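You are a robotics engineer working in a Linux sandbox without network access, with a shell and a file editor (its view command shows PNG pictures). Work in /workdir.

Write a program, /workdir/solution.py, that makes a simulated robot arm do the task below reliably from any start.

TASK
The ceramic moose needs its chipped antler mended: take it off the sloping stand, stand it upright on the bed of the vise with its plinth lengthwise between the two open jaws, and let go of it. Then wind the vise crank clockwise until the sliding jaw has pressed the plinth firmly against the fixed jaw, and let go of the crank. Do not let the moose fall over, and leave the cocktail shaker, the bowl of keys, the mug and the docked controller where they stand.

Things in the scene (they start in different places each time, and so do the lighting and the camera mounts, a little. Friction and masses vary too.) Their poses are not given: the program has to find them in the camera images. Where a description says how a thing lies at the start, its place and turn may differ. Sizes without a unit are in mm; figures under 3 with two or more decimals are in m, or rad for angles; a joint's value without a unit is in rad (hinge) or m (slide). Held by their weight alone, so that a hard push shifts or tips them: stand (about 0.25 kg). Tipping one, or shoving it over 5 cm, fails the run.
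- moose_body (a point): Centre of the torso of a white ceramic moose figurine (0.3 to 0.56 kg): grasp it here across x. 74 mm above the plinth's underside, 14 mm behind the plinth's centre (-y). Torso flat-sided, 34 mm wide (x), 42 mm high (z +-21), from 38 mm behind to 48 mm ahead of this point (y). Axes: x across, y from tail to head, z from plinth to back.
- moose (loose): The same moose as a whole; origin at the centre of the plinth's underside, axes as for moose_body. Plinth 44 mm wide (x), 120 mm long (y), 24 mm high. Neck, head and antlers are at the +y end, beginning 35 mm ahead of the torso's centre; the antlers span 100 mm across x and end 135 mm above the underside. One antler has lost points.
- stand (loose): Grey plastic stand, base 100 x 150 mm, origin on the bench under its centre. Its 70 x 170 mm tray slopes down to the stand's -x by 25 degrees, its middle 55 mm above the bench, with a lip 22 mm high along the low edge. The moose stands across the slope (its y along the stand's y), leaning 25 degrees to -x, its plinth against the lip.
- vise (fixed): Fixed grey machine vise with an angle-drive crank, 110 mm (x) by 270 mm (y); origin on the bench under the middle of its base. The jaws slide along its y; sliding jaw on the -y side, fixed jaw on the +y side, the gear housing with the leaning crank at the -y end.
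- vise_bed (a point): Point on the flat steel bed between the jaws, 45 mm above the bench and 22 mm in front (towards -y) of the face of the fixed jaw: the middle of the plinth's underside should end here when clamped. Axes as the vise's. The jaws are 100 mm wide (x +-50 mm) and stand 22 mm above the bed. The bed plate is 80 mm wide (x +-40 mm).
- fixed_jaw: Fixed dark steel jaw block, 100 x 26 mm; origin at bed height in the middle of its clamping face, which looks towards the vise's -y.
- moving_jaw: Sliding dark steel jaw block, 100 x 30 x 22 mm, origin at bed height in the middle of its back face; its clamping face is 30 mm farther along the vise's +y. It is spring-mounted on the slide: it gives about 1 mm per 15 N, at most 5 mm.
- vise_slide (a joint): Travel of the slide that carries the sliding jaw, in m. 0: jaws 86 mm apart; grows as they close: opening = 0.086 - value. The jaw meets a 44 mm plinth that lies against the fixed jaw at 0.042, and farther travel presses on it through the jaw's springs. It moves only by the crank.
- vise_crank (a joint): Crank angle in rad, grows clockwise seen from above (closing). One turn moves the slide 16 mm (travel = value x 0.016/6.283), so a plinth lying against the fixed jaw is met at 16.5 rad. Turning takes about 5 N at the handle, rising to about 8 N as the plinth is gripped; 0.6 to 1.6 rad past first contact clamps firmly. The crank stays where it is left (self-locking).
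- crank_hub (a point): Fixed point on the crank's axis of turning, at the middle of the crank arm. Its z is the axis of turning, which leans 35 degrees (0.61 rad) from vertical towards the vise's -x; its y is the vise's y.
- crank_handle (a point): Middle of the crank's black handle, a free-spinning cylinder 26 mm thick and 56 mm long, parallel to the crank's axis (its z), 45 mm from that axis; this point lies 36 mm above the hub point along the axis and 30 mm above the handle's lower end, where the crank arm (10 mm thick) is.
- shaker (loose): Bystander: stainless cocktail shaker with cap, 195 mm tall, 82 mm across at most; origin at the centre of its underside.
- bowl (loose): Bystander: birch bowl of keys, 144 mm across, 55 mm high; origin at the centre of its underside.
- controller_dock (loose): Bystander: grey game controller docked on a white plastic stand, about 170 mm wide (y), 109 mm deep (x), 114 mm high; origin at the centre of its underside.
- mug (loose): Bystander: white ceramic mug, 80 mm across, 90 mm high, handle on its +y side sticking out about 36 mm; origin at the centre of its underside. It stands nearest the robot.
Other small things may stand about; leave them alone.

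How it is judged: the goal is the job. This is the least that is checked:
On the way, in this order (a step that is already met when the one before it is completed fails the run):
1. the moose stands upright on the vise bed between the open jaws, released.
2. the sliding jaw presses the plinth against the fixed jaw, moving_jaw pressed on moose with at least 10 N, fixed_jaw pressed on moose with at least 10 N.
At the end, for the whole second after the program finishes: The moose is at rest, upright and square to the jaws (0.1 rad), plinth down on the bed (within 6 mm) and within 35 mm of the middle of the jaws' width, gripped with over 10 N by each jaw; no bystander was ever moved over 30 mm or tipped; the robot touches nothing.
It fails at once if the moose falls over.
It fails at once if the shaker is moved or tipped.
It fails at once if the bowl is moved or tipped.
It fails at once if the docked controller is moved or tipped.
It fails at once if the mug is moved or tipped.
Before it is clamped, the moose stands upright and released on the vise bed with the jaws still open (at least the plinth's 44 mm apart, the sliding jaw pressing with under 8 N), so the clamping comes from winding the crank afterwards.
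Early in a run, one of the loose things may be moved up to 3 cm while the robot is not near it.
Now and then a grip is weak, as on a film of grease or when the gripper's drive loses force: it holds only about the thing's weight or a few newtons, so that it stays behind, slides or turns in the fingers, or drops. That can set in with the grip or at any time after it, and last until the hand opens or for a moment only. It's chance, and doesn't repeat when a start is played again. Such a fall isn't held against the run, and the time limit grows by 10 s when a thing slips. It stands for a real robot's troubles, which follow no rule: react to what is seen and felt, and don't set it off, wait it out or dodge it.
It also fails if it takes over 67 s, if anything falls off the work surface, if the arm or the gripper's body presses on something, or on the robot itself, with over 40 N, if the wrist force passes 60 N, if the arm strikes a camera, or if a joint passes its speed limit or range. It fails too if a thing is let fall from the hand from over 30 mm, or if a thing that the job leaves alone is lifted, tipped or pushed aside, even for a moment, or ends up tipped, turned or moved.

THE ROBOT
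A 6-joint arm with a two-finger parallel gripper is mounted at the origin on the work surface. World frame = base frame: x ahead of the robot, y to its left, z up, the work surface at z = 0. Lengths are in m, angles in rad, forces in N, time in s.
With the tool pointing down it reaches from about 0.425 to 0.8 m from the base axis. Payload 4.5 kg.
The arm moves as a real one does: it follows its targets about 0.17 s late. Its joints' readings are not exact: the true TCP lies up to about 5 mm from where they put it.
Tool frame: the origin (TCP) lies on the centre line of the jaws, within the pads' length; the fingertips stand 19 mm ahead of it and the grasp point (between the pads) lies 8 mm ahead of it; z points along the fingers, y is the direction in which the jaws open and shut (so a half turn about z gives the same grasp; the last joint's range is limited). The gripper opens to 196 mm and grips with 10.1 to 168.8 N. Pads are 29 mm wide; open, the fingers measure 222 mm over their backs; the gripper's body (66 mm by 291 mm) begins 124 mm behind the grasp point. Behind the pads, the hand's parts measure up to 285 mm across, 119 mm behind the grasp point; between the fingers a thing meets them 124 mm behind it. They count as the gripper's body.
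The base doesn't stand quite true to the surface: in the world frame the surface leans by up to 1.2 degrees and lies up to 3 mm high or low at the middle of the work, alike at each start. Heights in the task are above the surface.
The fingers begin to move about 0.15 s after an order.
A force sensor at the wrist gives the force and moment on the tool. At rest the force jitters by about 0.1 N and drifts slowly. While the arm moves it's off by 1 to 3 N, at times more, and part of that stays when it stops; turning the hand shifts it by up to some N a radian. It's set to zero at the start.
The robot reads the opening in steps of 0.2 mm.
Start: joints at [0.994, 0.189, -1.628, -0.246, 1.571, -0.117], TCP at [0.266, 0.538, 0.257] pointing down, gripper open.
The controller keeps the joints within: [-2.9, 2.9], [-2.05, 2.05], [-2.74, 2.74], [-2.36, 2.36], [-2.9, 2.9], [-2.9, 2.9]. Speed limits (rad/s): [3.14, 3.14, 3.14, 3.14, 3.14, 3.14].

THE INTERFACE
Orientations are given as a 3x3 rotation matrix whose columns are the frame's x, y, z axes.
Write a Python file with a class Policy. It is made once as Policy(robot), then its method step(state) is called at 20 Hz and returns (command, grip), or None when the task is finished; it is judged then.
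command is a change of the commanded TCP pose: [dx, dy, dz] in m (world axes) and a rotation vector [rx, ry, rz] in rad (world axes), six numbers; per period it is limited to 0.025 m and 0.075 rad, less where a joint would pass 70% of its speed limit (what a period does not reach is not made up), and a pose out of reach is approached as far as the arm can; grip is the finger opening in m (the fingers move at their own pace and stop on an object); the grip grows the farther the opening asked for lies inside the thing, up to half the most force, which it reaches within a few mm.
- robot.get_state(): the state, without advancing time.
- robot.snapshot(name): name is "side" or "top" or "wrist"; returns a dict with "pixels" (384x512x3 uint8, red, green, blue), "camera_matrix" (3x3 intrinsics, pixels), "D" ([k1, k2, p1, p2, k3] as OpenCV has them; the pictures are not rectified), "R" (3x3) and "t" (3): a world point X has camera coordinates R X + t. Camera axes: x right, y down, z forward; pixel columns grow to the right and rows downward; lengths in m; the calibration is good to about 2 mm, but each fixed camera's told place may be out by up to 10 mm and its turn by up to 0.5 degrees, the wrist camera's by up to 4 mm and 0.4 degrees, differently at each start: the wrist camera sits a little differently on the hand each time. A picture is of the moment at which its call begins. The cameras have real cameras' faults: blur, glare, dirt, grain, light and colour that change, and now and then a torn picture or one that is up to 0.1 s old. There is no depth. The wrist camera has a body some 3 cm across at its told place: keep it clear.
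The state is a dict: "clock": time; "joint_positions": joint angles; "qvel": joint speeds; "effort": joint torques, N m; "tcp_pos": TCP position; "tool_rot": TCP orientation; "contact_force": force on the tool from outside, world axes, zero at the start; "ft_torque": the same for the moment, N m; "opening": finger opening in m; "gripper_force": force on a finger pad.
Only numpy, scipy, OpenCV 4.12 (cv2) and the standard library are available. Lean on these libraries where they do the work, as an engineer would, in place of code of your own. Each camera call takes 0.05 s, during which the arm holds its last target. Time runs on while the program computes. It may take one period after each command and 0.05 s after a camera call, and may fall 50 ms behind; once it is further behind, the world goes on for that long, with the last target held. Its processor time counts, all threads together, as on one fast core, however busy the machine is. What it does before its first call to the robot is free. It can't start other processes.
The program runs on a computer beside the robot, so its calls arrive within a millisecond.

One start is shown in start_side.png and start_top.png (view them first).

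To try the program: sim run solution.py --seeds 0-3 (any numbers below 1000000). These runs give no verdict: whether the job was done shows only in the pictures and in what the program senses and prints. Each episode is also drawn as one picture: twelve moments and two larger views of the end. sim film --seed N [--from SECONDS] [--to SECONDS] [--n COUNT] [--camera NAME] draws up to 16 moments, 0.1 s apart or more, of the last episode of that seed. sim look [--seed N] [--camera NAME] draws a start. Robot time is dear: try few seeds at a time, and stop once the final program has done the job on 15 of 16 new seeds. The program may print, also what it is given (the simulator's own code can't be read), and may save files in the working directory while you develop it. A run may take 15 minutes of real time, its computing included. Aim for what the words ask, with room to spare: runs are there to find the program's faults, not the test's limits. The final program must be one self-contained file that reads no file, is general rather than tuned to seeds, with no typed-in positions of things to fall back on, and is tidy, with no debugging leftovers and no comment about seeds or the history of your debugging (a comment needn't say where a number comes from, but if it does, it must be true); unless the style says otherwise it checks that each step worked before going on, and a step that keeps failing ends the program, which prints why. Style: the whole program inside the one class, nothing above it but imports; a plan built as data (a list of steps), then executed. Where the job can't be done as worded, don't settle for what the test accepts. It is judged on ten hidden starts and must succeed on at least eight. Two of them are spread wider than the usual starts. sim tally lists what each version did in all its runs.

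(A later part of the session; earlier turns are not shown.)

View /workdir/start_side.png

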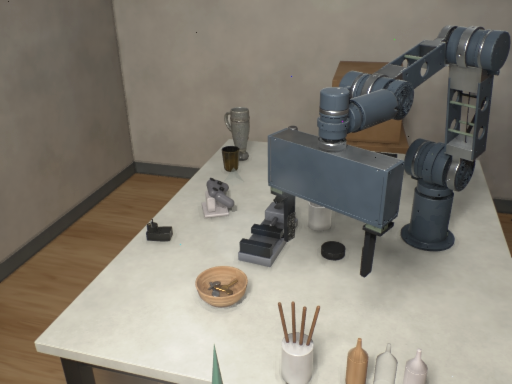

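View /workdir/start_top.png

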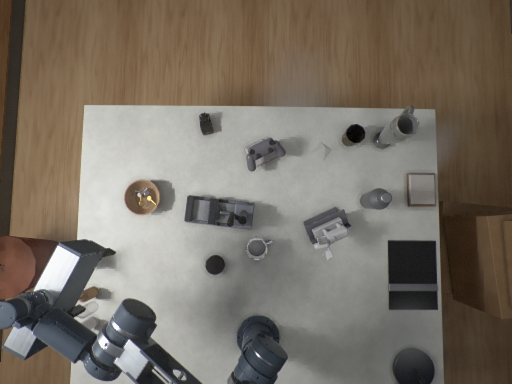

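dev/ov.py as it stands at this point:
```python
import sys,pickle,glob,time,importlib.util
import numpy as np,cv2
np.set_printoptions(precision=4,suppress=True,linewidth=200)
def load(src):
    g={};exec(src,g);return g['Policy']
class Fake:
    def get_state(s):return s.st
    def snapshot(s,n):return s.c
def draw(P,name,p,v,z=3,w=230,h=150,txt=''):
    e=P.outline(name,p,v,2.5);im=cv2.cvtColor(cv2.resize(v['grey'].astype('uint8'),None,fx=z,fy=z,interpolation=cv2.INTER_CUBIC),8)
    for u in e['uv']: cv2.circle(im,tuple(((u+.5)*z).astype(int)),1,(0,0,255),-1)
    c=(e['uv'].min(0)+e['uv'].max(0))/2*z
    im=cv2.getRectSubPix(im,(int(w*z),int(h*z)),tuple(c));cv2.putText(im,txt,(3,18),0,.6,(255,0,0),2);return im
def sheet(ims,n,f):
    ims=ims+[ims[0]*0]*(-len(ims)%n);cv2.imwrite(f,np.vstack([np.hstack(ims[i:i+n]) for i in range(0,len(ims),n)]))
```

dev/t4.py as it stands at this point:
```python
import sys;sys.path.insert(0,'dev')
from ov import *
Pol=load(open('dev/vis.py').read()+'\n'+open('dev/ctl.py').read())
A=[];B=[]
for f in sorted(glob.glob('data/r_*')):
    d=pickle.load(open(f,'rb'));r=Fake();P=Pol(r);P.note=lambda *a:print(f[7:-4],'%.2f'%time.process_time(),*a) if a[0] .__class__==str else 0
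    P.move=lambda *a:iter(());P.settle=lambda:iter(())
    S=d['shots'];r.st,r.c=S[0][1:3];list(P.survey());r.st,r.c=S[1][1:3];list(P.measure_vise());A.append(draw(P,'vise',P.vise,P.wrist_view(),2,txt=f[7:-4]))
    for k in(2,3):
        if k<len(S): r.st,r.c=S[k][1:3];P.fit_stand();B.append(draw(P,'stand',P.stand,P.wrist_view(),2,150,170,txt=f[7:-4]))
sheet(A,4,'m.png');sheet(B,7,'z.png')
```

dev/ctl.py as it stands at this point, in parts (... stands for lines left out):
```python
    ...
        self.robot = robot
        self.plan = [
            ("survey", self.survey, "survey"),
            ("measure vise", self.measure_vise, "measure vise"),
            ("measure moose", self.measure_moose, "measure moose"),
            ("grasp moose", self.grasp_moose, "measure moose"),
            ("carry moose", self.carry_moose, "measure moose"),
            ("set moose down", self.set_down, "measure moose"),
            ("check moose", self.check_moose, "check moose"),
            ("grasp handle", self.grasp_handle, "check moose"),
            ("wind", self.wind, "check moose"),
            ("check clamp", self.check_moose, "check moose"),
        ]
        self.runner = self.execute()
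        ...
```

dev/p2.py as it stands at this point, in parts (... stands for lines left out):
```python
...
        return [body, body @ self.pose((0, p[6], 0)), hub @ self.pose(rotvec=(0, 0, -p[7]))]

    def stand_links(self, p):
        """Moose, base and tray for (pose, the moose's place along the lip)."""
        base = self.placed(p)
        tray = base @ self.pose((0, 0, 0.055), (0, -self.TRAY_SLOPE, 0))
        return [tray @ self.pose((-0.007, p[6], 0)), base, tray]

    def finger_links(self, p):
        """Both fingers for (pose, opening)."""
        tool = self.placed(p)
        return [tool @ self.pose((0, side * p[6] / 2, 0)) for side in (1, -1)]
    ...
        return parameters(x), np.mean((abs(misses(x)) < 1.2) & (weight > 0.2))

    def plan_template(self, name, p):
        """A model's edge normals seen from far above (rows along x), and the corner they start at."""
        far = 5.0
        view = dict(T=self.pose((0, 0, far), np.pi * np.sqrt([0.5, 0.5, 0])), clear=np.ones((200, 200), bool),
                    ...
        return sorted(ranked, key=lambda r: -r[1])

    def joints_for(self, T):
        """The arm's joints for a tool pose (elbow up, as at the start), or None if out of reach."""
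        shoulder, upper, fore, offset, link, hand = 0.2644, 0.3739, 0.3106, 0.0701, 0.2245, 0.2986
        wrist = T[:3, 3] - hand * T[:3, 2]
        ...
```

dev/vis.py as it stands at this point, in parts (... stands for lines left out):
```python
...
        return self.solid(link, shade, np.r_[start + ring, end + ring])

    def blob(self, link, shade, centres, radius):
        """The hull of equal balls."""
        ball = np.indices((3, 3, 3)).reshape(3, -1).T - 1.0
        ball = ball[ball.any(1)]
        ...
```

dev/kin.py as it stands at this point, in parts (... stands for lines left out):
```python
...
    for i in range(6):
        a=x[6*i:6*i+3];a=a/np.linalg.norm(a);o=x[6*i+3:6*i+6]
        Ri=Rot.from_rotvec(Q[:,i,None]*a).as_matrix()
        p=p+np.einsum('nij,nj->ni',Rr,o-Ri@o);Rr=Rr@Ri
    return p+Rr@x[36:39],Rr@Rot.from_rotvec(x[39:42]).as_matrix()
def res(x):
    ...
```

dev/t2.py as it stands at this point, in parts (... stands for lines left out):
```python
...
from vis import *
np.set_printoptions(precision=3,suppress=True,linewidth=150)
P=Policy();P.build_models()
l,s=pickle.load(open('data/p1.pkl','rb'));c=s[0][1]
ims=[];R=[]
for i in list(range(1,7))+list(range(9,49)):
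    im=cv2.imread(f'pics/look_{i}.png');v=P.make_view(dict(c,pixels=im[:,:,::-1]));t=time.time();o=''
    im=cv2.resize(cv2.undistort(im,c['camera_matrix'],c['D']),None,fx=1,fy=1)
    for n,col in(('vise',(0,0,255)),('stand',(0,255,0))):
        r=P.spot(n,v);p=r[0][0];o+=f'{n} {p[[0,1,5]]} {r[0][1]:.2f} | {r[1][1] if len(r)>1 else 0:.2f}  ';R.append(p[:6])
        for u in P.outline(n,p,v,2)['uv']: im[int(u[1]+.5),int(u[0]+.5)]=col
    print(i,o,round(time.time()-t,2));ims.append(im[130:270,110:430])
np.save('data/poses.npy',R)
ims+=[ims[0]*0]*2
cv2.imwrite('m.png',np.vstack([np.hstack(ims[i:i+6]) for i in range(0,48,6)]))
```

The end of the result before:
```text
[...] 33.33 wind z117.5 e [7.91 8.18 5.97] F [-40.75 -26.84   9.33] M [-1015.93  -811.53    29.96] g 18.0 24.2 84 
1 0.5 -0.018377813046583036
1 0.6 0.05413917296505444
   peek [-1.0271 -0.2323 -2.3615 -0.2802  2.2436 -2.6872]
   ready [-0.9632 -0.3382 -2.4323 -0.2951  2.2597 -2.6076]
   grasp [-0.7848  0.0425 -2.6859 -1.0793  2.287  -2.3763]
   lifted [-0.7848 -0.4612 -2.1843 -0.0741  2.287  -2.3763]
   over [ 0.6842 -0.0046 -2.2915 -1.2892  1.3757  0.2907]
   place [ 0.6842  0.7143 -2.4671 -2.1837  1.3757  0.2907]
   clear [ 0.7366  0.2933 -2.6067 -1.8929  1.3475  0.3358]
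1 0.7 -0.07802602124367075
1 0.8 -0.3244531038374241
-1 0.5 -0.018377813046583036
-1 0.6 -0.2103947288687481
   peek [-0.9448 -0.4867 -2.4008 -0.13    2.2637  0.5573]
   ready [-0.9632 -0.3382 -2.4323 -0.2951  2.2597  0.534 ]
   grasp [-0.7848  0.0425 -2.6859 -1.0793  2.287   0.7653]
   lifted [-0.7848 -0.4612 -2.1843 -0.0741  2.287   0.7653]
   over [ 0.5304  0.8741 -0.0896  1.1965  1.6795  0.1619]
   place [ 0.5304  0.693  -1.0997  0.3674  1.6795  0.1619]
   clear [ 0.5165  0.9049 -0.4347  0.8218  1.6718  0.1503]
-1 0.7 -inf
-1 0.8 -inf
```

```bash
cd /workdir; cat > solution.py <<'E'
import cv2
import numpy as np
from scipy.optimize import least_squares
from scipy.spatial import ConvexHull
from scipy.spatial.transform import Rotation


class Policy:
    """Takes the moose off its stand, stands it in the vise and winds the vise shut.

    Things are found by fitting models made of convex parts to the edges in the pictures.
    A model's parameters begin with its pose (x, y, z, lean about x, lean about y, yaw).
    The vise's own frame has its origin on the bench under the fixed jaw's face.

    Each step of the plan is a generator that yields once per control period. It returns
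    nothing if it worked, else the reason; the plan then says which step to go back to.
    """

    PERIOD = 0.05
    TRIES = 3
    JOINT_RANGE = np.array([2.9, 2.05, 2.74, 2.36, 2.9, 2.9])
    TRAVEL_HEIGHT = 0.26            # fingertips clear of everything on the bench
    CARRY_HEIGHT = 0.31             # plinth clear of the crank and the shaker
    CELL = 0.004                    # grid of the overhead search

    TRAY_SLOPE = np.radians(25)
    TORSO_WIDTH = 0.034
    GRASP_POINT = (0, 0.004, 0.068)  # in the moose's frame, above its centre of mass
    AROUND_TORSO = 0.064

    BED_HEIGHT = 0.045
    JAWS_APART = 0.086
    HUB = (-0.020, -0.205, 0.1125)
    CRANK_LEAN = np.radians(35)
    CRANK_RADIUS = 0.045
    HANDLE_WIDTH = 0.026
    AROUND_HANDLE = 0.046
    LEAD = 0.016 / (2 * np.pi)      # slide travel per radian of crank
    CONTACT_ANGLE = 16.5
    SQUEEZE = 1.05                  # crank angle past first contact

    def __init__(self, robot):
        self.build_models()
        self.robot = robot
        self.plan = [
            # name, action, step to go back to if it fails
            ("survey", self.survey, "survey"),
            ("measure vise", self.measure_vise, "measure vise"),
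            ("find moose", self.find_moose, "find moose"),
            ("grasp moose", self.grasp_moose, "find moose"),
            ("lift moose", self.lift_moose, "find moose"),
            ("carry moose", self.carry_moose, "find moose"),
            ("set moose down", self.set_moose_down, "find moose"),
            ("check moose", self.check_moose, "find moose"),
            ("measure crank", self.measure_crank, "measure crank"),
            ("grasp handle", self.grasp_handle, "measure crank"),
            ("wind crank", self.wind_crank, "measure crank"),
            ("check clamp", self.check_clamp, "measure crank"),
        ]
        self.runner = self.execute()
        self.state = self.target = self.commanded = None
        self.grip = 0.196
        self.mount = None           # correction of the wrist camera's place on the hand
        self.site = "stand"         # where the moose was last left
        self.failures = {name: 0 for name, _, _ in self.plan}

    def step(self, state):
        self.state = state
        if self.target is None:
            self.target = self.commanded = self.tool()
        if next(self.runner, "finished") == "finished":
            return None
        turn = Rotation.from_matrix(self.target[:3, :3] @ self.commanded[:3, :3].T).as_rotvec()
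        command = np.r_[self.target[:3, 3] - self.commanded[:3, 3], turn]
        self.commanded = self.target
        return command, self.grip

    def execute(self):
        names = [name for name, _, _ in self.plan]
        index = 0
        while index < len(self.plan):
            name, action, go_back_to = self.plan[index]
            problem = yield from action()
            if problem is None:
                index += 1
                continue
            self.failures[name] += 1
            if self.failures[name] > self.TRIES:
                print(f"Giving up at '{name}': {problem}.")
                return
            print(f"'{name}': {problem}; going back to '{go_back_to}'.")
            index = names.index(go_back_to)
        print("The moose is clamped.")

    # ------------------------------------------------------------------ the steps

    def survey(self):
        """Find the vise and the stand roughly in the overhead picture."""
        view = self.make_view(self.robot.snapshot("top"))
        self.vise_guesses = self.spot("vise body", view)
        self.stand_guesses = self.spot("stand from afar", view)
        yield
        if not self.vise_guesses or not self.stand_guesses:
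            return "the overhead picture shows no vise or no stand"

    def measure_vise(self):
        """Find the vise's pose, the jaw's travel and the crank's angle from above."""
        tries = self.failures["measure vise"]
        self.vise = self.vise_guesses[tries // 2 % len(self.vise_guesses)]
        view = yield from self.look_from(self.vise_lookout(tries))
        sigma = np.array([0.01, 0.01, 0.004, 0.01, 0.01, 0.05, 0, 0])
        fits = []
        for p in self.candidates("vise body", self.vise, view, np.arange(0, 0.031, 0.005), 0.04, 7):
            p = self.fit("vise body", p, sigma, [view], (6, 3))
            p[6] = self.jaw_travel(p, view, 0.04)
            p[7] = self.crank_phase(p, view, np.arange(0, 2 * np.pi, 0.15))
            p = self.fit("vise", p, sigma + [0, 0, 0, 0, 0, 0, 0.003, 0.2], [view], (4, 2), self.levelled(p))
            fits.append((self.score("vise", p, view), p))
        score, self.vise = max(fits, key=lambda fit: fit[0])
        self.note("vise", self.vise, score, sorted(f[0] for f in fits))
        if score < 0.15:
            return "the vise is not clearly seen"
        self.angle = self.vise[6] / self.LEAD
        self.stand_guesses = [p for p in self.stand_guesses
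                              if np.linalg.norm(p[:2] - self.vise_point(0, -0.11, 0)[:2]) > 0.1] or self.stand_guesses
        self.stand = self.stand_guesses[0]

    def find_moose(self):
        """Find the moose where it was last left, and choose how to hold it."""
        if self.site == "stand":
            found = yield from self.find_on_stand()
        else:
            found = yield from self.find_on_bed()
        if not found:
            return f"the moose is not seen standing on the {self.site}"
        self.choice = self.choose_grasp()
        self.note("choice", self.choice)
        if self.choice is None:
            return "the arm cannot reach the moose and the vise with one grasp"

    def grasp_moose(self):
        if self.site == "stand":
            self.grip = 0.11
            view = yield from self.look_from(self.route(*self.choice)["peek"])
            if not self.confirm_stand(view):
                return "the stand is not where it was"
        self.way = self.route(*self.choice)
        self.grip = self.AROUND_TORSO
        yield from self.travel(self.way["ready"])
        problem = yield from self.reach_and_close(self.way["grasp"], self.TORSO_WIDTH)
        if problem:
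            yield from self.let_go(self.AROUND_TORSO, self.way["ready"])
        return problem

    def lift_moose(self):
        """Lift the moose just clear and see that it has come along; else put it back."""
        yield from self.move(self.way["raised"], 0.6)
        yield from self.settle()
        if self.holding(self.TORSO_WIDTH) and self.firm() and self.slip_in_hand() is None:
            return None
        yield from self.lower_until_touch(self.way["grasp"], 0.002)
        yield from self.let_go(self.AROUND_TORSO, self.way["ready"])
        return "the moose slipped in the fingers"

    def carry_moose(self):
        for name in ("lifted", "over", "hover"):
            if name in self.way:
                lost = yield from self.move(self.way[name], 0.75, lambda: not self.holding(self.TORSO_WIDTH))
                if lost:
                    return (yield from self.abandon_carry())

    def set_moose_down(self):
        """Lower the moose onto the bed, allowing for any slip in the fingers, and let go."""
        self.site = "bed"
        yield from self.settle()
        place = self.way["place"]
        slip = self.slip_in_hand()
        if slip is not None:
            seat = place @ np.linalg.inv(self.way["hold"])
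            corrected = seat @ np.linalg.inv(slip) @ self.way["hold"]
            hover = self.shifted(corrected, (0, 0, 0.045))
            if self.joint_margin([self.target, hover, corrected]) > 0.02:
                place = corrected
                yield from self.move(hover, 0.6)
                yield from self.settle()
        touched = yield from self.lower_until_touch(place, 0.012)
        yield from self.let_go(self.AROUND_TORSO, self.shifted(self.target, (0, 0, 0.12)))
        if not touched:
            return "the bed was not felt under the moose"

    def check_moose(self):
        if not (yield from self.find_on_bed()):
            return "the moose is not seen standing on the bed"
        on_vise = np.linalg.inv(self.placed(self.vise)) @ self.moose
        if abs(on_vise[0, 3]) > 0.02 or abs(on_vise[1, 1]) > 0.2:
            return "the moose stands off centre or askew"

    def measure_crank(self):
        view = yield from self.look_from(self.vise_lookout(self.failures["measure crank"]))
        if not self.follow_crank(view):
            return "the crank is not clearly seen"

    def grasp_handle(self):
        """Hold the handle with the hand upright: the pads face along the vise, parallel to the handle."""
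        handle = self.apply(self.vise_links(self.vise)[2], (self.CRANK_RADIUS, 0, 0.044))
        grasp = self.pose(handle, (0, 0, self.vise[5])) @ self.hand((0, 0, 0))
        above = self.shifted(grasp, (0, 0, 0.225 - handle[2]))
        self.grip = self.AROUND_HANDLE
        yield from self.move(above)
        problem = yield from self.reach_and_close(grasp, self.HANDLE_WIDTH)
        if problem:
            yield from self.let_go(self.AROUND_HANDLE, above)
        return problem

    def wind_crank(self):
        """Carry the handle round its circle, yielding to forces across it, until the plinth is gripped."""
        axes = self.vise_links(self.vise)[3][:3, :3]
        axis = axes[:, 2]

        def spoke(phase):
            return axes @ (np.cos(phase), -np.sin(phase), 0)

        phase, radius, speed = self.vise[7], self.CRANK_RADIUS, 0.0
        centre = self.target[:3, 3] - radius * spoke(phase)
        wound_at_zero = self.angle - phase
        efforts, problem = [], None
        self.felt_tight = False
        while problem is None and not self.felt_tight:
            force = self.force() - self.tare
            out = self.tool()[:3, 3] - centre
            out -= out @ axis * axis
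            out /= np.linalg.norm(out)
            across = force @ out * out + force @ axis * axis
            efforts.append(force @ np.cross(axis, out))
            rise = np.mean(efforts[-5:]) - (np.median(efforts[20:]) if len(efforts) > 60 else 5.0)
            past_contact = wound_at_zero + phase - self.CONTACT_ANGLE
            left = self.SQUEEZE + (0.0 if rise > 0.8 else 0.4) - past_contact
            self.trace = (wound_at_zero + phase, force @ out, -efforts[-1], force @ axis, rise, radius * 1000)
            if not (self.holding(self.HANDLE_WIDTH) and self.firm()):
                problem = "the handle slipped"
            elif np.linalg.norm(across) > 26:
                problem = "the hand is off the handle's circle"
            elif past_contact > -1.0 and rise > 4.5:
                self.felt_tight = True
            elif rise > 8:
                problem = "the crank is hard to turn"
            elif left < 0.01:
                break
            else:
                speed = min(speed + 0.1, max(0.7, min(1.6, -past_contact + 0.7)), np.sqrt(3 * left))
                phase += speed * self.PERIOD
                centre = centre + 1.4e-5 * across
                radius += 2e-6 * force @ out
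                self.target = self.shifted(self.target, centre + radius * spoke(phase) - self.target[:3, 3])
                yield
        self.note("wound", past_contact, rise, self.felt_tight, len(efforts))
        if problem or self.felt_tight:
            self.halt()
        else:
            yield from self.wait(0.4)
        self.angle, self.vise[7] = wound_at_zero + phase, phase
        yield from self.let_go(self.AROUND_HANDLE, self.shifted(self.target, (0, 0, 0.225 - self.target[2, 3])))
        return problem

    def check_clamp(self):
        view = yield from self.look_from(self.vise_lookout(self.failures["check clamp"]))
        if not self.follow_crank(view):
            return "the crank is not clearly seen"
        travel = self.jaw_travel(self.vise, view, 0.045)
        self.note("clamp", self.angle - self.CONTACT_ANGLE, travel)
        if not self.felt_tight and self.angle < self.CONTACT_ANGLE + 0.6:
            return "the crank has not turned far enough"
        if not self.felt_tight and travel < 0.039:
            self.angle = travel / self.LEAD
            return "the jaw has not reached the plinth"
        if not (yield from self.find_on_bed()):
            return "the moose is not seen standing in the jaws"

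    # ------------------------------------------------------------ finding things

    def vise_point(self, *point):
        return self.apply(self.placed(self.vise), point)

    def vise_lookout(self, tries=0):
        """A tool pose that puts the camera above the vise, a little different at each try."""
        point = (-0.095 - 0.02 * (tries % 2), -0.12 + 0.025 * (tries % 3), self.TRAVEL_HEIGHT)
        return self.placed(self.levelled(self.vise)) @ self.hand(point)

    def find_on_stand(self):
        tries = self.failures["find moose"]
        if tries >= 2 and not self.failures["lift moose"]:
            self.stand = self.stand_guesses[(tries - 1) % len(self.stand_guesses)]
        self.moose = self.stand_links(self.stand)[0]
        side = (self.choose_grasp() or (1,))[0]
        along = self.placed(self.levelled(self.stand)) @ self.pose(rotvec=(0, 0, np.pi / 2))
        view = yield from self.look_from(along @ self.hand((-0.07 * side, -0.02 * (tries % 2), self.TRAVEL_HEIGHT), side))
        places = np.arange(-0.024, 0.025, 0.006)
        fits = [self.fit_stand(p, [view]) for p in self.candidates("stand", self.stand, view, places, 0.052, 3)]
        best = max(fits, key=lambda p: self.score("stand", p, view))
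        score = self.score("stand", best, view)
        self.note("stand", best, score)
        if score < 0.15:
            return False
        self.stand, self.stand_view = best, view
        self.moose = self.stand_links(best)[0]
        return True

    def fit_stand(self, p, views):
        sigma = [0.01, 0.01, 0.004, 0.01, 0.01, 0.05, 0.005]
        return self.fit("stand", p, sigma, views, (5, 3, 2), self.levelled(p))

    def confirm_stand(self, view):
        """Refine the stand's pose with a second view. False if it has been moved since the first."""
        both = self.fit_stand(self.stand, [self.stand_view, view])
        anew = self.fit_stand(self.candidates("stand", self.stand, view, self.stand[6:], 0.04, 1)[0], [view])
        moved = np.linalg.norm((self.stand_links(anew)[0] - self.stand_links(both)[0])[:2, 3])
        scores = [self.score("stand", p, view) for p in (both, anew)]
        self.note("confirm", both, anew, moved, scores)
        if moved > 0.005 and scores[1] > 1.25 * scores[0]:
            self.stand = anew
            return False
        self.stand = both
        self.moose = self.stand_links(both)[0]
        return True

    def find_on_bed(self):
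        view = yield from self.look_from(self.vise_lookout(self.failures["find moose"]))
        seat = self.seat(self.choice[0])
        p = np.r_[seat[:3, 3], self.vise[3:5], self.vise[5] - self.choice[0] * np.pi / 2]
        shifts = self.grid(0.05, 0.018, 0, 0.003) @ self.placed(self.vise)[:3, :3].T
        p, _ = self.search("moose on bed", p, view, shifts, np.arange(-0.3, 0.31, 0.06))
        p = self.fit("moose on bed", p, [0.005, 0.005, 0.002, 0.005, 0.005, 0.05], [view], (4, 2))
        score = self.score("moose on bed", p, view)
        self.moose = self.placed(p)
        self.note("on bed", (np.linalg.inv(self.placed(self.vise)) @ self.moose)[:3, [3, 1]].T.ravel(), score)
        return score > 0.1

    def slip_in_hand(self):
        """How the moose has moved from where it was grasped, in its own frame; None if it has not."""
        view = self.wrist_view()
        view = dict(view, T=view["T"] @ self.tool() @ np.linalg.inv(self.way["hold"]))
        sigma = [0.001, 0.004, 0.004, 0.04, 0, 0]
        still = self.fit("moose", np.zeros(6), sigma, [view], (5, 3))
        shifts = self.grid(0, 0.03, 0.024, 0.003) - (0, 0, 0.021)
        moved, _ = self.search("moose", np.zeros(6), view, shifts, np.arange(-0.6, 0.61, 0.06), axis=0)
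        moved = self.fit("moose", moved, sigma, [view], (5, 3))
        scores = [self.score("moose", p, view) for p in (still, moved)]
        p = moved if scores[1] > 1.3 * scores[0] else still
        self.note("in hand", still, moved, scores)
        drift = np.linalg.norm(self.apply(self.placed(p), self.GRASP_POINT) - self.GRASP_POINT)
        return self.placed(p) if drift > 0.009 or abs(p[3]) > 0.15 else None

    def jaw_travel(self, p, view, most):
        """The slide's travel, from where the dark top of the sliding jaw gives way to what lies ahead."""
        pitch = 0.0005
        ys = np.arange(-0.116, most - 0.079, pitch)
        points = np.array([[(x, y, 0.067) for y in ys] for x in np.linspace(-0.035, 0.035, 15)])
        shades = self.sample(view["grey"], self.project(view, self.apply(self.placed(p), points)))
        kernel = np.r_[np.full(50, -1 / 50), 0, np.full(10, 1 / 10)]
        kernel[46:55] += 0.2 * np.sign(np.arange(-4, 5))
        contrast = np.correlate(np.log(np.median(shades, axis=0) + 20), kernel)
        return ys[contrast.argmax() + 50] + self.JAWS_APART

    def crank_phase(self, p, view, phases):
        return max(phases, key=lambda phase: self.score("crank", np.r_[p[:7], phase], view, 1.5))

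    def follow_crank(self, view):
        """Bring the wound angle up to date with where the crank is seen, within half a turn."""
        p = self.vise.copy()
        p[7] = self.crank_phase(p, view, p[7] + np.arange(-3.0, 3.1, 0.15))
        p = self.fit("crank", p, [0.001, 0.001, 0.001, 0, 0, 0, 0, 0.2], [view], (4, 2))
        score = self.score("crank", p, view)
        self.note("crank", p - self.vise, score)
        if score < 0.15:
            return False
        self.angle += p[7] - self.vise[7]
        self.vise[6:] = min(self.angle, self.CONTACT_ANGLE) * self.LEAD, p[7]
        return True

    # ------------------------------------------------------------ grasp planning

    def seat(self, side):
        """The moose's pose on the bed, a little short of the fixed jaw, its head to the vise's +-x."""
        gap = self.JAWS_APART - self.vise[6]
        return self.placed(self.vise) @ self.pose((0, -min(0.032, gap / 2), self.BED_HEIGHT), (0, 0, -side * np.pi / 2))

    def route(self, side, pitch):
        """Tool poses from the grasp to the bed, for a hand that leans towards the tail by pitch."""
        def hold(pitch):
            return self.pose(self.GRASP_POINT, (0, 0, np.pi / 2)) @ self.hand((0, 0, 0), side, pitch)

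        grasp, place = self.moose @ hold(pitch), self.seat(side) @ hold(pitch)
        way = dict(peek=grasp @ self.pose((-0.04, 0, -0.115)), ready=grasp @ self.pose((0, 0, -0.10)), grasp=grasp,
                   raised=self.shifted(grasp, self.moose[:3, :3] @ (0.002, 0, 0.018)))
        if self.site != "bed":
            over = self.seat(side) @ hold(pitch / 2)
            way["lifted"] = self.shifted(grasp, (0, 0, self.CARRY_HEIGHT - grasp[2, 3]))
            way["over"] = self.shifted(over, (0, 0, self.CARRY_HEIGHT - over[2, 3]))
        return dict(way, hover=self.shifted(place, (0, 0, 0.05)), place=place,
                    clear=self.shifted(place, (0, 0, 0.12)), hold=hold(pitch))

    def choose_grasp(self):
        """The least leaning grasp whose whole route keeps clear of the joint limits."""
        best, best_margin = None, 0.015
        for pitch in sorted(np.arange(-4, 18) * 0.05, key=abs):
            for side in (1, -1):
                poses = [T for name, T in self.route(side, pitch).items() if name != "hold"]
                if self.joint_margin(poses, 1) > best_margin and self.joint_margin(poses) > best_margin:
                    best, best_margin = (side, pitch), self.joint_margin(poses)
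                    if best_margin > 0.07:
                        return best
        return best

    def joints_for(self, T):
        """The arm's joints for a tool pose (elbow up, as at the start), or None if out of reach."""
        shoulder, upper, fore, offset, link, hand = 0.2644, 0.3739, 0.3106, 0.0701, 0.2245, 0.2986
        wrist = T[:3, 3] - hand * T[:3, 2]
        radius = np.hypot(*wrist[:2])
        if radius <= offset:
            return None
        q1 = np.arctan2(wrist[1], wrist[0]) - np.arcsin(offset / radius)
        R = self.pose(rotvec=(0, 0, -q1))[:3, :3] @ T[:3, :3]
        pitch = np.arctan2(-R[2, 2], R[0, 2])
        out = np.array([np.sin(pitch), 0, np.cos(pitch)])
        x, z = np.sqrt(radius ** 2 - offset ** 2) - link * out[0], wrist[2] - shoulder - link * out[2]
        cosine = (x * x + z * z - upper ** 2 - fore ** 2) / (2 * upper * fore)
        if abs(cosine) > 1:
            return None
        bend = np.arccos(cosine)
        q2 = np.arctan2(x, z) - np.arctan2(fore * np.sin(bend), upper + fore * cosine)
        return np.array([q1, q2, -bend, pitch - q2 - bend, np.arccos(-R[1, 2]),
                         np.arctan2(-out @ R[:, 1], out @ R[:, 0])])

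    def joint_margin(self, poses, pieces=5):
        """The least distance from a joint limit, or from a straight elbow, on lines through the poses."""
        shares = np.arange(1, pieces + 1) / pieces
        path = poses if pieces == 1 else poses[:1] + [
            T for a, b in zip(poses, poses[1:]) for T in self.line(a, b, shares)]
        joints = [self.joints_for(T) for T in path]
        if any(q is None for q in joints) or abs(np.diff(joints, axis=0)).max() > np.pi:
            return -np.inf
        return min((self.JOINT_RANGE - np.abs(joints)).min(), np.abs(joints)[:, 2].min() - 0.3)

    # -------------------------------------------------------------------- motion

    def tool(self):
        T = np.eye(4)
        T[:3, :3], T[:3, 3] = self.state["tool_rot"], self.state["tcp_pos"]
        return T

    def force(self):
        return np.array(self.state["contact_force"])

    def holding(self, width):
        return abs(self.state["opening"] - width + 0.001) < 0.004

    def firm(self):
        return self.state["gripper_force"] > 30

    def halt(self):
        """Stop where the arm is now, rather than at the target that it lags behind."""
        self.target = self.shifted(self.target, (self.tool()[:3, 3] - self.target[:3, 3]).clip(-0.014, 0.014))

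    def wait(self, seconds):
        for _ in range(round(seconds / self.PERIOD)):
            yield

    def settle(self):
        yield from self.wait(0.2)
        for _ in range(16):
            if np.abs(self.state["qvel"]).max() < 0.01:
                break
            yield
        yield from self.wait(0.1)

    def move(self, goal, pace=1.0, stop=None):
        """Move smoothly on a straight line, within the speed limits. True if stop() cut it short."""
        start = self.target
        joints = [q for q in map(self.joints_for, self.line(start, goal, np.linspace(0, 1, 11))) if q is not None]
        sweep = 10 * abs(np.diff(joints, axis=0)).max() if len(joints) > 1 else 0
        distance = np.linalg.norm(goal[:3, 3] - start[:3, 3])
        turn = Rotation.from_matrix(start[:3, :3].T @ goal[:3, :3]).magnitude()
        periods = max(distance / 0.022, turn / 0.068, sweep / 0.095) * np.pi / 2
        count = int(max(periods, 40 * np.sqrt(distance)) / pace) + 1
        for self.target in self.line(start, goal, (1 - np.cos(np.pi * np.arange(1, count + 1) / count)) / 2):
            yield
            if stop and stop():
                return True
        return False

    def travel(self, goal):
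        """Move to a pose above the things, by way of a neutral wrist if the direct turn is barred."""
        if self.joint_margin([self.target, goal]) < 0:
            x, y, z = (self.target[:3, 3] + goal[:3, 3]) / 2
            via = self.pose((x, y, max(z, self.TRAVEL_HEIGHT)), (0, 0, np.arctan2(y, x))) @ self.hand((0, 0, 0))
            yield from self.move(via)
        yield from self.move(goal)

    def look_from(self, goal):
        if not np.allclose(goal, self.target, atol=0.002):
            yield from self.travel(goal)
            yield from self.settle()
        return self.wrist_view()

    def reach_and_close(self, grasp, width):
        """Move the open fingers round a thing and close them, letting it centre the hand."""
        self.tare = self.force()
        if (yield from self.move(grasp, 0.7, lambda: np.linalg.norm(self.force() - self.tare) > 10)):
            self.halt()
            return "the fingers ran into something"
        yield from self.settle()
        self.tare = self.force()
        across, closed = grasp[:3, 1], width - 0.008
        periods_closed = 0
        while periods_closed < 7:
            self.grip = max(closed, self.grip - (0.004 if self.grip > width + 0.012 else 0.0015))
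            periods_closed += self.grip == closed
            give = np.clip(1.5e-5 * (self.force() - self.tare) @ across, -4e-4, 4e-4)
            self.target = self.shifted(self.target, give * across)
            yield
        self.note("closed", self.state["opening"], self.state["gripper_force"], self.force() - self.tare)
        if not self.holding(width):
            return "the fingers did not close on it squarely"
        if not self.firm():
            return "the grip is weak"

    def lower_until_touch(self, goal, beyond):
        """Lower the hand towards a pose, and a little beyond, until something takes the load."""
        tare = self.force()
        down = goal[:3, 3] - self.target[:3, 3]
        left = np.linalg.norm(down)
        down /= left
        while left > -beyond and self.holding(self.TORSO_WIDTH):
            stride = 0.0012 if left > 0.008 else 0.0005
            self.target = self.shifted(self.target, stride * down)
            left -= stride
            yield
            if (tare - self.force()) @ down > 2.6:
                self.note("touch", (goal[:3, 3] - self.tool()[:3, 3]) @ down, self.force() - tare)
                lag = (self.target[:3, 3] - self.tool()[:3, 3]) @ down
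                self.target = self.shifted(self.target, (0.0007 - lag) * down)
                yield from self.wait(0.3)
                return True
        return False

    def let_go(self, opening, retreat):
        self.grip = opening
        for _ in range(30):
            yield
            if self.state["opening"] > opening - 0.003:
                break
        yield from self.move(retreat)

    def abandon_carry(self):
        """Rise clear of a moose that has left the fingers, and look next on whichever is nearer."""
        here = self.tool()[:2, 3]
        near_bed = np.linalg.norm(here - self.way["place"][:2, 3]) < np.linalg.norm(here - self.stand[:2])
        self.site = "bed" if near_bed else "stand"
        rise = max(0.0, self.TRAVEL_HEIGHT - self.target[2, 3])
        yield from self.let_go(self.AROUND_TORSO, self.shifted(self.target, (0, 0, rise)))
        return "the moose fell from the fingers"

    def note(self, *a):
        pass

    # ------------------------------------------------------------------ geometry

    @staticmethod
    def pose(xyz=(0, 0, 0), rotvec=(0, 0, 0)):
        T = np.eye(4)
        T[:3, :3] = cv2.Rodrigues(np.array(rotvec, float))[0]
        T[:3, 3] = xyz
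        return T

    @staticmethod
    def apply(T, points):
        return np.asarray(points) @ T[:3, :3].T + T[:3, 3]

    @staticmethod
    def levelled(p):
        """The same parameters, at the bench's nominal height and without lean."""
        return np.r_[p[:2], 0, 0, 0, p[5:]]

    @staticmethod
    def grid(x, y, z, step):
        """Shifts up to +-x, +-y and +-z."""
        counts = [round(span / step) for span in (x, y, z)]
        return step * (np.indices([2 * n + 1 for n in counts]).reshape(3, -1).T - counts)

    def shifted(self, T, xyz):
        return self.pose(xyz) @ T

    def placed(self, p):
        return self.pose(p[:3], (p[3], p[4], 0)) @ self.pose(rotvec=(0, 0, p[5]))

    def hand(self, point, side=1, pitch=0.0):
        """A tool pose that points down in some frame, its x along that frame's +-x."""
        return self.pose(point, (0, -pitch, 0)) @ np.diag([side, -side, -1, 1.0])

    def line(self, start, end, shares):
        turn = Rotation.from_matrix(start[:3, :3].T @ end[:3, :3]).as_rotvec()
        return [self.shifted(start @ self.pose(rotvec=s * turn), s * (end[:3, 3] - start[:3, 3])) for s in shares]

    # -------------------------------------------------------------------- models

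    @staticmethod
    def solid(link, shade, corners):
        """A convex part on one of a model's links, corners in mm. Shade: 0 black, 1 as the bench."""
        hull = ConvexHull(np.array(corners, float) / 1000)
        ends, sides = [], []
        for face, (vertices, neighbours) in enumerate(zip(hull.simplices, hull.neighbors)):
            for k, other in enumerate(neighbours):
                if face < other and hull.equations[face, :3] @ hull.equations[other, :3] < 0.9999:
                    ends.append(hull.points[np.delete(vertices, k)])
                    sides.append(hull.equations[[face, other]])
        return dict(link=link, shade=shade, ends=np.array(ends), sides=np.array(sides),
                    planes=np.unique(hull.equations.round(6), axis=0))

    def box(self, link, shade, xs, ys, zs):
        return self.solid(link, shade, [(x, y, z) for x in xs for y in ys for z in zs])

    def rod(self, link, shade, x, y, zs, radius):
        angles = np.arange(12) * np.pi / 6
        return self.solid(link, shade, [(x + 1.02 * radius * np.cos(a), y + 1.02 * radius * np.sin(a), z)
                                        for a in angles for z in zs])

    def blob(self, link, shade, centres, radius):
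        """The hull of equal balls."""
        ball = np.indices((3, 3, 3)).reshape(3, -1).T - 1.0
        ball = ball[ball.any(1)]
        ball *= 1.03 * radius / np.linalg.norm(ball, axis=1, keepdims=True)
        return self.solid(link, shade, (np.array(centres)[:, None] + ball).reshape(-1, 3))

    def build_models(self):
        box, rod, blob = self.box, self.rod, self.blob
        body = [
            box(0, 0.55, (-55, 55), (-242, 27), (0, 25)),       # base
            box(0, 0.80, (-40, 40), (-169, 0), (25, 45)),       # bed
            box(0, 0.25, (-50, 50), (0, 26), (25, 67)),         # fixed jaw
            box(0, 0.70, (-42, 42), (-241, -169), (25, 77)),    # gear housing
            box(1, 0.25, (-50, 50), (-116, -86), (45, 67)),     # sliding jaw
        ]
        shadows = [box(0, 0.40, (-40, 40), (-10, 0), (45, 46)), box(1, 0.40, (-50, 50), (-130, -116), (45, 46))]
        hub = [rod(3, 0.45, 0, 0, (-55, -7), 13), rod(3, 0.05, 0, 0, (-7, 7), 15.5)]
        crank = [box(2, 0.05, (0, 54), (-8, 8), (-5, 5)), rod(2, 0.05, 45, 0, (6, 62), 13)]
        stand = [
            box(1, 0.45, (-50, 50), (-75, 75), (0, 6)),         # base
            box(1, 0.45, (-20, 20), (-60, 60), (6, 42)),        # post
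            box(2, 0.45, (-35, 35), (-85, 85), (-7, 0)),        # tray
            box(2, 0.45, (-35, -29), (-85, 85), (0, 21)),       # lip
        ]
        moose = [
            box(0, 1, (-22, 22), (-60, 60), (0, 24)),           # plinth
            blob(0, 1, [(x, y, z) for x in (-12, 12) for y in (-47, 29) for z in (58, 90)], 5),  # torso
            blob(0, 1, [(0, 12, 92), (0, 22, 92)], 13),         # hump
            blob(0, 1, [(0, 28, 84), (0, 44, 104)], 12),        # neck
            blob(0, 1, [(0, 48, 107), (0, 75, 93)], 12),        # head
            *[box(0, 1, (-16, 16), (y - 7, y + 7), (24, 55)) for y in (-40, 20)],  # legs
            *[self.solid(0, 1, [(side * x, y, z + dz) for x, z in ((15, 112), (48, 124))
                                for y in (40.5, 64.5) for dz in (-2, 2)]) for side in (-1, 1)],  # antlers
        ]
        fingers = [box(link, 0.2, (-14.5, 14.5), (0, side * 13), (-110, 19)) for link, side in ((0, 1), (1, -1))]
        vise_behind = [dict(part, link=part["link"] + 1) for part in body]

        def model(links, parts, backdrop=(), faint=False):
            """The backdrop gives no edges of its own; faint includes white-on-white outlines."""
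            return dict(links=links, parts=parts, scene=[*parts, *backdrop], faint=faint)

        self.models = {
            "vise body": model(self.vise_links, body + hub, shadows),
            "vise": model(self.vise_links, body + hub + crank, shadows),
            "crank": model(self.vise_links, hub[1:] + crank),
            "stand from afar": model(self.stand_links, moose + stand),
            "stand": model(self.stand_links, moose + stand, faint=True),
            "moose": model(lambda p: [self.placed(p)], moose, faint=True),
            "moose on bed": model(lambda p: [self.placed(p), *self.vise_links(self.vise)], moose, vise_behind, True),
            "fingers": model(self.finger_links, fingers),
        }
        self.templates = {"vise body": self.plan_template("vise body", np.r_[np.zeros(6), 0.01, 0]),
                          "stand from afar": self.plan_template("stand from afar", np.zeros(7))}

    def vise_links(self, p):
        """Body, sliding jaw, crank and hub for (pose, slide travel, clockwise crank phase)."""
        body = self.placed(p)
        hub = body @ self.pose(self.HUB, (0, -self.CRANK_LEAN, 0))
        return [body, body @ self.pose((0, p[6], 0)), hub @ self.pose(rotvec=(0, 0, -p[7])), hub]

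    def stand_links(self, p):
        """Moose, base and tray for (pose, the moose's place along the lip)."""
        base = self.placed(p)
        tray = base @ self.pose((0, 0, 0.055), (0, -self.TRAY_SLOPE, 0))
        return [tray @ self.pose((-0.007, p[6], 0)), base, tray]

    def finger_links(self, p):
        """Both fingers for (pose, opening)."""
        return [self.placed(p) @ self.pose((0, side * p[6] / 2, 0)) for side in (1, -1)]

    # -------------------------------------------------------------------- vision

    @staticmethod
    def make_view(shot):
        """A rectified grey picture with its camera, and a mask of the pixels that can be used."""
        K = np.array(shot["camera_matrix"])
        grey = cv2.cvtColor(np.ascontiguousarray(shot["pixels"]), cv2.COLOR_RGB2GRAY)
        grey = cv2.undistort(grey, K, np.array(shot["D"])).astype(np.float32)
        T = np.eye(4)
        T[:3, :3], T[:3, 3] = shot["R"], shot["t"]
        return dict(grey=grey, K=K, T=T, clear=np.pad(np.ones(np.array(grey.shape) - 8, bool), 4), fields={})

    def wrist_view(self):
        """A wrist picture with the hand masked out. The fingers in the first one correct the camera's place."""
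        view = self.make_view(self.robot.snapshot("wrist"))
        tool = self.tool()
        view["T"] = view["T"] @ tool
        view["clear"][int(self.project(view, (-0.016, 0, 0))[1]):] = False
        fingers = np.r_[np.zeros(6), self.state["opening"]]
        if self.mount is None:
            p = self.fit("fingers", fingers, [0.003, 0.003, 0.003, 0, 0, 0.005, 0], [view], (8, 4, 2))
            self.mount = self.placed(self.levelled(p))
        view["T"] = view["T"] @ self.mount
        hidden = np.zeros(view["clear"].shape, np.uint8)
        for part, link in zip(self.models["fingers"]["parts"], self.finger_links(fingers)):
            corners = self.project(view, self.apply(link, part["ends"].reshape(-1, 3)))
            cv2.fillConvexPoly(hidden, cv2.convexHull(corners.round().astype(np.int32)), 1)
        view["clear"] &= cv2.dilate(hidden, np.ones((7, 7))) == 0
        view["T"] = view["T"] @ np.linalg.inv(tool)
        return view

    def project(self, view, points):
        pixels = self.apply(view["K"] @ view["T"][:3], points)
        return pixels[..., :2] / pixels[..., 2:]

    @staticmethod
    def sample(image, uv):
        uv = uv.astype(np.float32)
        return cv2.remap(image, uv[..., 0], uv[..., 1], cv2.INTER_LINEAR, borderMode=cv2.BORDER_REPLICATE)

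    @staticmethod
    def cast(parts, links, eye, targets):
        """The shade first met on each ray from the eye, and where (1 is at the target)."""
        shade, reach = np.ones(len(targets)), np.full(len(targets), 2.0)
        rays = (targets - eye).T.astype(np.float32)
        for part in parts:
            T = links[part["link"]]
            normals = part["planes"][:, :3] @ T[:3, :3].T
            height = (normals @ (eye - T[:3, 3]) + part["planes"][:, 3]).astype(np.float32)
            slope = normals.astype(np.float32) @ rays + np.float32(1e-12)
            t = -height[:, None] / slope
            enter = np.where(slope < 0, t, 0).max(0)
            hit = (enter < np.where(slope > 0, t, np.inf).min(0)) & (enter < reach)
            shade[hit], reach[hit] = part["shade"], enter[hit]
        return shade, reach

    def outline(self, name, p, view, spacing=3.0):
        """Points some pixels apart on a model's visible edges, with normals from dark to light."""
        model = self.models[name]
        links = model["links"](p)
        eye = np.linalg.inv(view["T"])[:3, 3]
        pixel = np.linalg.norm(links[0][:3, 3] - eye) / view["K"][0, 0]
        ends, link = [], []
        for part in model["parts"]:
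            T = links[part["link"]]
            facing = part["sides"] @ np.r_[(eye - T[:3, 3]) @ T[:3, :3], 1] > 0
            ends.append(part["ends"][facing[:, 0] != facing[:, 1]])
            link += [part["link"]] * len(ends[-1])
        ends = np.concatenate(ends)
        along = ends[:, 1] - ends[:, 0]
        length = np.linalg.norm(along, axis=1)
        count = np.ceil(length / (spacing * pixel)).astype(int)
        edge = np.repeat(np.arange(len(count)), count)
        share = (np.arange(len(edge)) - (count.cumsum() - count)[edge] + 0.5) / count[edge]
        local = np.c_[ends[edge, 0] + share[:, None] * along[edge], np.ones(len(edge))]
        link = np.array(link)[edge]
        frames = np.array(links)[link, :3]
        points = np.einsum("nij,nj->ni", frames, local)
        tangent = np.einsum("nij,nj->ni", frames[:, :, :3], along[edge])

        aside = np.cross(tangent, points - eye)
        aside *= 0.7 * pixel / np.linalg.norm(aside, axis=1, keepdims=True)
        shade, reach = np.reshape(
            self.cast(model["scene"], links, eye, np.r_[points + aside, points, points - aside]), (2, 3, -1))
        contrast = shade[0] - shade[2]
        signed = abs(contrast) > 0.18
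        faint = (shade.min(0) == 1) & (abs(reach[0] - reach[2]) > 0.04) & model["faint"]

        uv = self.project(view, points)
        normal = (self.project(view, points + 1e-3 * tangent) - uv)[:, ::-1] * (1, -1)
        normal /= np.linalg.norm(normal, axis=1, keepdims=True) + 1e-12
        normal[((self.project(view, points + aside) - uv) * normal).sum(1) * contrast < 0] *= -1
        col, row = np.clip(uv, 0, np.array(view["clear"].shape[::-1]) - 1).astype(int).T
        keep = np.flatnonzero((reach[1] > 0.997) & (signed | faint) & view["clear"][row, col])
        cell = np.c_[uv / (0.6 * spacing), 2 * normal].round() @ (1, 1e3, 1e6, 1e7)
        keep = keep[np.unique(cell[keep], return_index=True)[1]]
        lengthwise = (abs(along[:, 1]) > 0.7 * length)[edge]
        edges = dict(local=local, link=link, normal=normal, uv=uv, points=points, signed=signed,
                     group=np.where(link == 0, lengthwise, 1 + link))
        return {key: values[keep] for key, values in edges.items()}

    @staticmethod
    def edge_field(grey, blur):
        """The direction from dark to light at each pixel: of unit length at a clear edge, else short."""
        smooth = cv2.GaussianBlur(np.log(grey + 20), (0, 0), blur)
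        dx, dy = (cv2.Sobel(smooth, cv2.CV_32F, *d, scale=blur / 8) for d in ((1, 0), (0, 1)))
        size = cv2.magnitude(dx, dy) + 0.03
        return cv2.merge([dx / size, dy / size])

    def support(self, view, edges, uv, blur):
        """How well a picture agrees with an outline put at uv (guesses x points x 2), from 0 to 1.

        Each link, and both edge directions of the main link, must agree for a high score."""
        groups = [edges["group"] == g for g in np.flatnonzero(np.bincount(edges["group"]) > 3)]
        if not groups:
            return np.zeros(len(uv))
        if blur not in view["fields"]:
            view["fields"][blur] = self.edge_field(view["grey"], blur)
        agreement = np.einsum("gij,ij->gi", self.sample(view["fields"][blur], uv), edges["normal"].astype(np.float32))
        agreement *= np.where(edges["signed"], abs(agreement), agreement)
        return np.prod([agreement[:, g].mean(1).clip(0.02) for g in groups], axis=0) ** (1 / len(groups))

    def score(self, name, p, view, blur=1.0):
        edges = self.outline(name, p, view)
        return self.support(view, edges, edges["uv"][None], blur)[0]

    def search(self, name, p, view, shifts, turns, axis=2, blur=2.0):
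        """The best of some shifts, and turns about one axis, of a model from p; and its support."""
        edges = self.outline(name, p, view, 3 * blur)
        best, best_score = p, 0.0
        for turn in turns if len(edges["uv"]) else ():
            centre = edges["points"].mean(0)
            spin = self.pose(centre, turn * np.eye(3)[axis]) @ self.pose(-centre)
            uv = self.project(view, self.apply(spin, edges["points"]) + shifts[:, None])
            scores = self.support(view, edges, uv, blur)
            if scores.max() > best_score:
                best, best_score = np.r_[self.apply(spin, p[:3]) + shifts[scores.argmax()], p[3:]], scores.max()
                best[3 + axis] += turn
        return best, best_score

    def candidates(self, name, p, view, slides, span, count):
        """The best poses on the bench around p, trying several places of the model's sliding link."""
        shifts, turns = self.grid(span, span, 0, 0.004), np.arange(-0.12, 0.13, 0.06)
        found = [self.search(name, np.r_[p[:6], slide, p[7:]], view, shifts, turns) for slide in slides]
        return [q for q, _ in sorted(found, key=lambda f: -f[1])[:count]]

    def match(self, view, edges, reach):
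        """The nearest clear step in shade along each edge normal, and a weight for it."""
        offsets = np.arange(-reach - 1.5, reach + 1.6, 0.5)
        line = edges["uv"][:, None] + offsets[:, None] * edges["normal"][:, None]
        tangent = (edges["normal"][:, ::-1] * (1, -1))[:, None]
        profile = sum(self.sample(view["grey"], line + k * tangent) for k in (-1, 0, 1)) / 3
        rise = profile[:, 4:] - profile[:, :-4]
        rise = np.where(edges["signed"][:, None], rise, abs(rise))
        middle = rise[:, 1:-1]
        contrast = middle / (profile[:, 3:-3] + 30) * ((middle >= rise[:, :-2]) & (middle > rise[:, 2:]))
        k = (np.sqrt(contrast.clip(0)) * np.exp(-0.5 * (offsets[3:-3] / reach) ** 2)).argmax(1)
        n = np.arange(len(k))
        a, b, c = rise[n, k], rise[n, k + 1], rise[n, k + 2]
        found = offsets[k + 3] + 0.25 * np.clip((a - c) / np.minimum(a - 2 * b + c, -1e-3), -1, 1)
        return edges["uv"] + found[:, None] * edges["normal"], np.clip((contrast[n, k] - 0.03) / 0.15, 0, 1)

    def fit(self, name, p, sigma, views, reaches, prior=None):
        """Fit a model to the edges in some views, each parameter within about sigma of its prior.

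        Glare makes light areas look larger, so a common shift of all edges is fitted as well."""
        prior, sigma = np.array(p if prior is None else prior, float), np.array(sigma, float)
        free = sigma > 0

        def parameters(x):
            q = np.array(p, float)
            q[free] = prior[free] + x[:-1] * sigma[free]
            return q

        def residuals(x, matches, scale):
            frames = np.array(self.models[name]["links"](parameters(x)))[:, :3]
            terms = [x]
            for view, edges, found, weight in matches:
                uv = self.project(view, np.einsum("nij,nj->ni", frames[edges["link"]], edges["local"]))
                miss = ((uv - found) * edges["normal"]).sum(1) - 0.5 * x[-1] * edges["signed"]
                terms.append(0.6 * weight * np.sign(miss) * scale * np.sqrt(np.log1p((miss / scale) ** 2)))
            return np.concatenate(terms)

        x = np.r_[(p - prior)[free] / sigma[free], 0]
        for reach in reaches:
            outlines = [(view, self.outline(name, parameters(x), view)) for view in views]
            matches = [(view, edges, *self.match(view, edges, reach)) for view, edges in outlines if len(edges["uv"])]
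            x = least_squares(residuals, x, args=(matches, reach / 4), max_nfev=8, ftol=1e-3).x
        return parameters(x)

    def plan_template(self, name, p):
        """A model's edge normals seen from far above (rows along x), and the corner they start at."""
        far = 5.0
        view = dict(T=self.pose((0, 0, far), np.pi * np.sqrt([0.5, 0.5, 0])), clear=np.ones((200, 200), bool),
                    K=np.array([[far / self.CELL, 0, 100], [0, far / self.CELL, 100], [0, 0, 1]]))
        edges = self.outline(name, p, view, 0.5)
        cells = edges["uv"].round().astype(int)[:, ::-1]
        template = np.zeros((*(np.ptp(cells, axis=0) + 1), 2), np.float32)
        np.add.at(template, tuple((cells - cells.min(0)).T), edges["normal"] / len(cells))
        return template, (cells.min(0) - 100) * self.CELL, p[6:]

    def spot(self, name, view):
        """Places within the arm's reach where the overhead picture shows a model, best first."""
        template, corner, rest = self.templates[name]
        plane = self.grid(0.36, 0.66, 0, self.CELL).reshape(2 * round(0.36 / self.CELL) + 1, -1, 3)
        found = []
        for yaw in np.arange(-0.9, 0.91, 0.1):
            turned = self.apply(self.pose((0.58, 0, 0.055), (0, 0, yaw)), plane)
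            field = self.edge_field(self.sample(view["grey"], self.project(view, turned)), 1.2)
            likeness = cv2.matchTemplate(field * abs(field), template, cv2.TM_CCORR)
            peaks = (likeness == cv2.dilate(likeness, np.ones((15, 15)))) & (likeness > 0.08)
            origins = turned[np.nonzero(peaks)] - self.apply(self.pose(rotvec=(0, 0, yaw)), (*corner, 0.055))
            found += [(score, np.r_[origin, 0, 0, yaw, rest]) for score, origin in zip(likeness[peaks], origins)
                      if 0.3 < np.hypot(*origin[:2]) < 0.9]
        distinct = []
        for _, p in sorted(found, key=lambda f: -f[0]):
            if len(distinct) < 8 and all(np.linalg.norm(p[:2] - q[:2]) > 0.04 for q in distinct):
                distinct.append(p)
        shifts, turns = self.grid(0.012, 0.012, 0, 0.003), np.arange(-0.1, 0.11, 0.05)
        ranked = [self.search(name, p, view, shifts, turns, blur=1.0) for p in distinct]
        self.note("spot", sorted([round(float(r[1]),2) for r in ranked])[::-1][:3])
        return [p for p, _ in sorted(ranked, key=lambda r: -r[1])]
E
cat > dev/t2.py <<'E'
import sys;sys.path.insert(0,'dev')
from ov import *
P=load(open('solution.py').read())(None);N=[];P.note=lambda *a:N.append(a[1])
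l,s=pickle.load(open('data/p1.pkl','rb'));c=s[0][1];R=np.load('data/poses.npy').reshape(-1,2,6)
for k,i in enumerate(list(range(1,7))+list(range(9,49))):
    v=P.make_view(dict(c,pixels=cv2.imread(f'pics/look_{i}.png')[:,:,::-1]));o=''
    for j,n in enumerate(('vise body','stand from afar')):
        r=P.spot(n,v);e=[np.linalg.norm(p[:2]-R[k,j,:2]) for p in r];o+=f'{e[0]*1000:4.0f} {"BAD" if e[0]>.03 else ""} {N[-1]}  '
    print(i,o)
E
cat > dev/t4.py <<'E'
import sys;sys.path.insert(0,'dev')
from ov import *
Pol=load(open('solution.py').read())
def run(g):
    try:
        while 1: next(g)
    except StopIteration as e: return e.value
A=[];B=[];C=[]
for f in sorted(glob.glob('data/r_*')):
    d=pickle.load(open(f,'rb'));r=Fake();P=Pol(r);t=[time.process_time()]
    def note(*a):
        if a[0] not in('spot','choice'): print(f[7:-4],'%.2f'%(time.process_time()-t[0]),*[np.array(x) if isinstance(x,(list,float,np.floating)) else x for x in a])
        t[0]=time.process_time()
    P.note=note;P.travel=lambda *a:iter(());P.settle=lambda:iter(());P.target=np.eye(4)
    S=[s for s in d['shots'] if s[0]!='side']
    def at(k): P.state,r.c=S[k][1:3]
    at(0);run(P.survey());at(1);run(P.measure_vise());A.append(draw(P,'vise',P.vise,P.wrist_view(),2,txt=f[7:-4]))
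    at(2);run(P.find_moose())
    if len(S)>3: at(3);P.confirm_stand(P.wrist_view())
    if len(S)>8:
        at(4);P.way=dict(hold=np.linalg.inv(P.moose)@P.tool());P.choice=(1 if P.way['hold'][1,0]>0 else -1,0)
        for k in(4,5,6):
            at(k);P.slip_in_hand();v=P.wrist_view();v['T']=v['T']@P.tool()@np.linalg.inv(P.way['hold']);B.append(draw(P,'moose',np.zeros(6),v,2,200,170))
        for k in(8,9):
            at(k)
            if k==9: P.vise[7]=d['vise'][7];P.angle=17.5
            P.follow_crank(P.wrist_view());print('jaw',P.jaw_travel(P.vise,P.wrist_view(),.045));run(P.find_on_bed());M=P.moose
            B.append(draw(P,'moose on bed',np.r_[M[:3,3],0,0,np.arctan2(M[1,0],M[0,0])],P.wrist_view(),2,200,170))
        at(1);print('empty');run(P.find_on_bed())
sheet(A,4,'m.png');sheet(B,5,'z.png')
E
export OMP_NUM_THREADS=1; python3 dev/t2.py; python3 dev/t4.py
```

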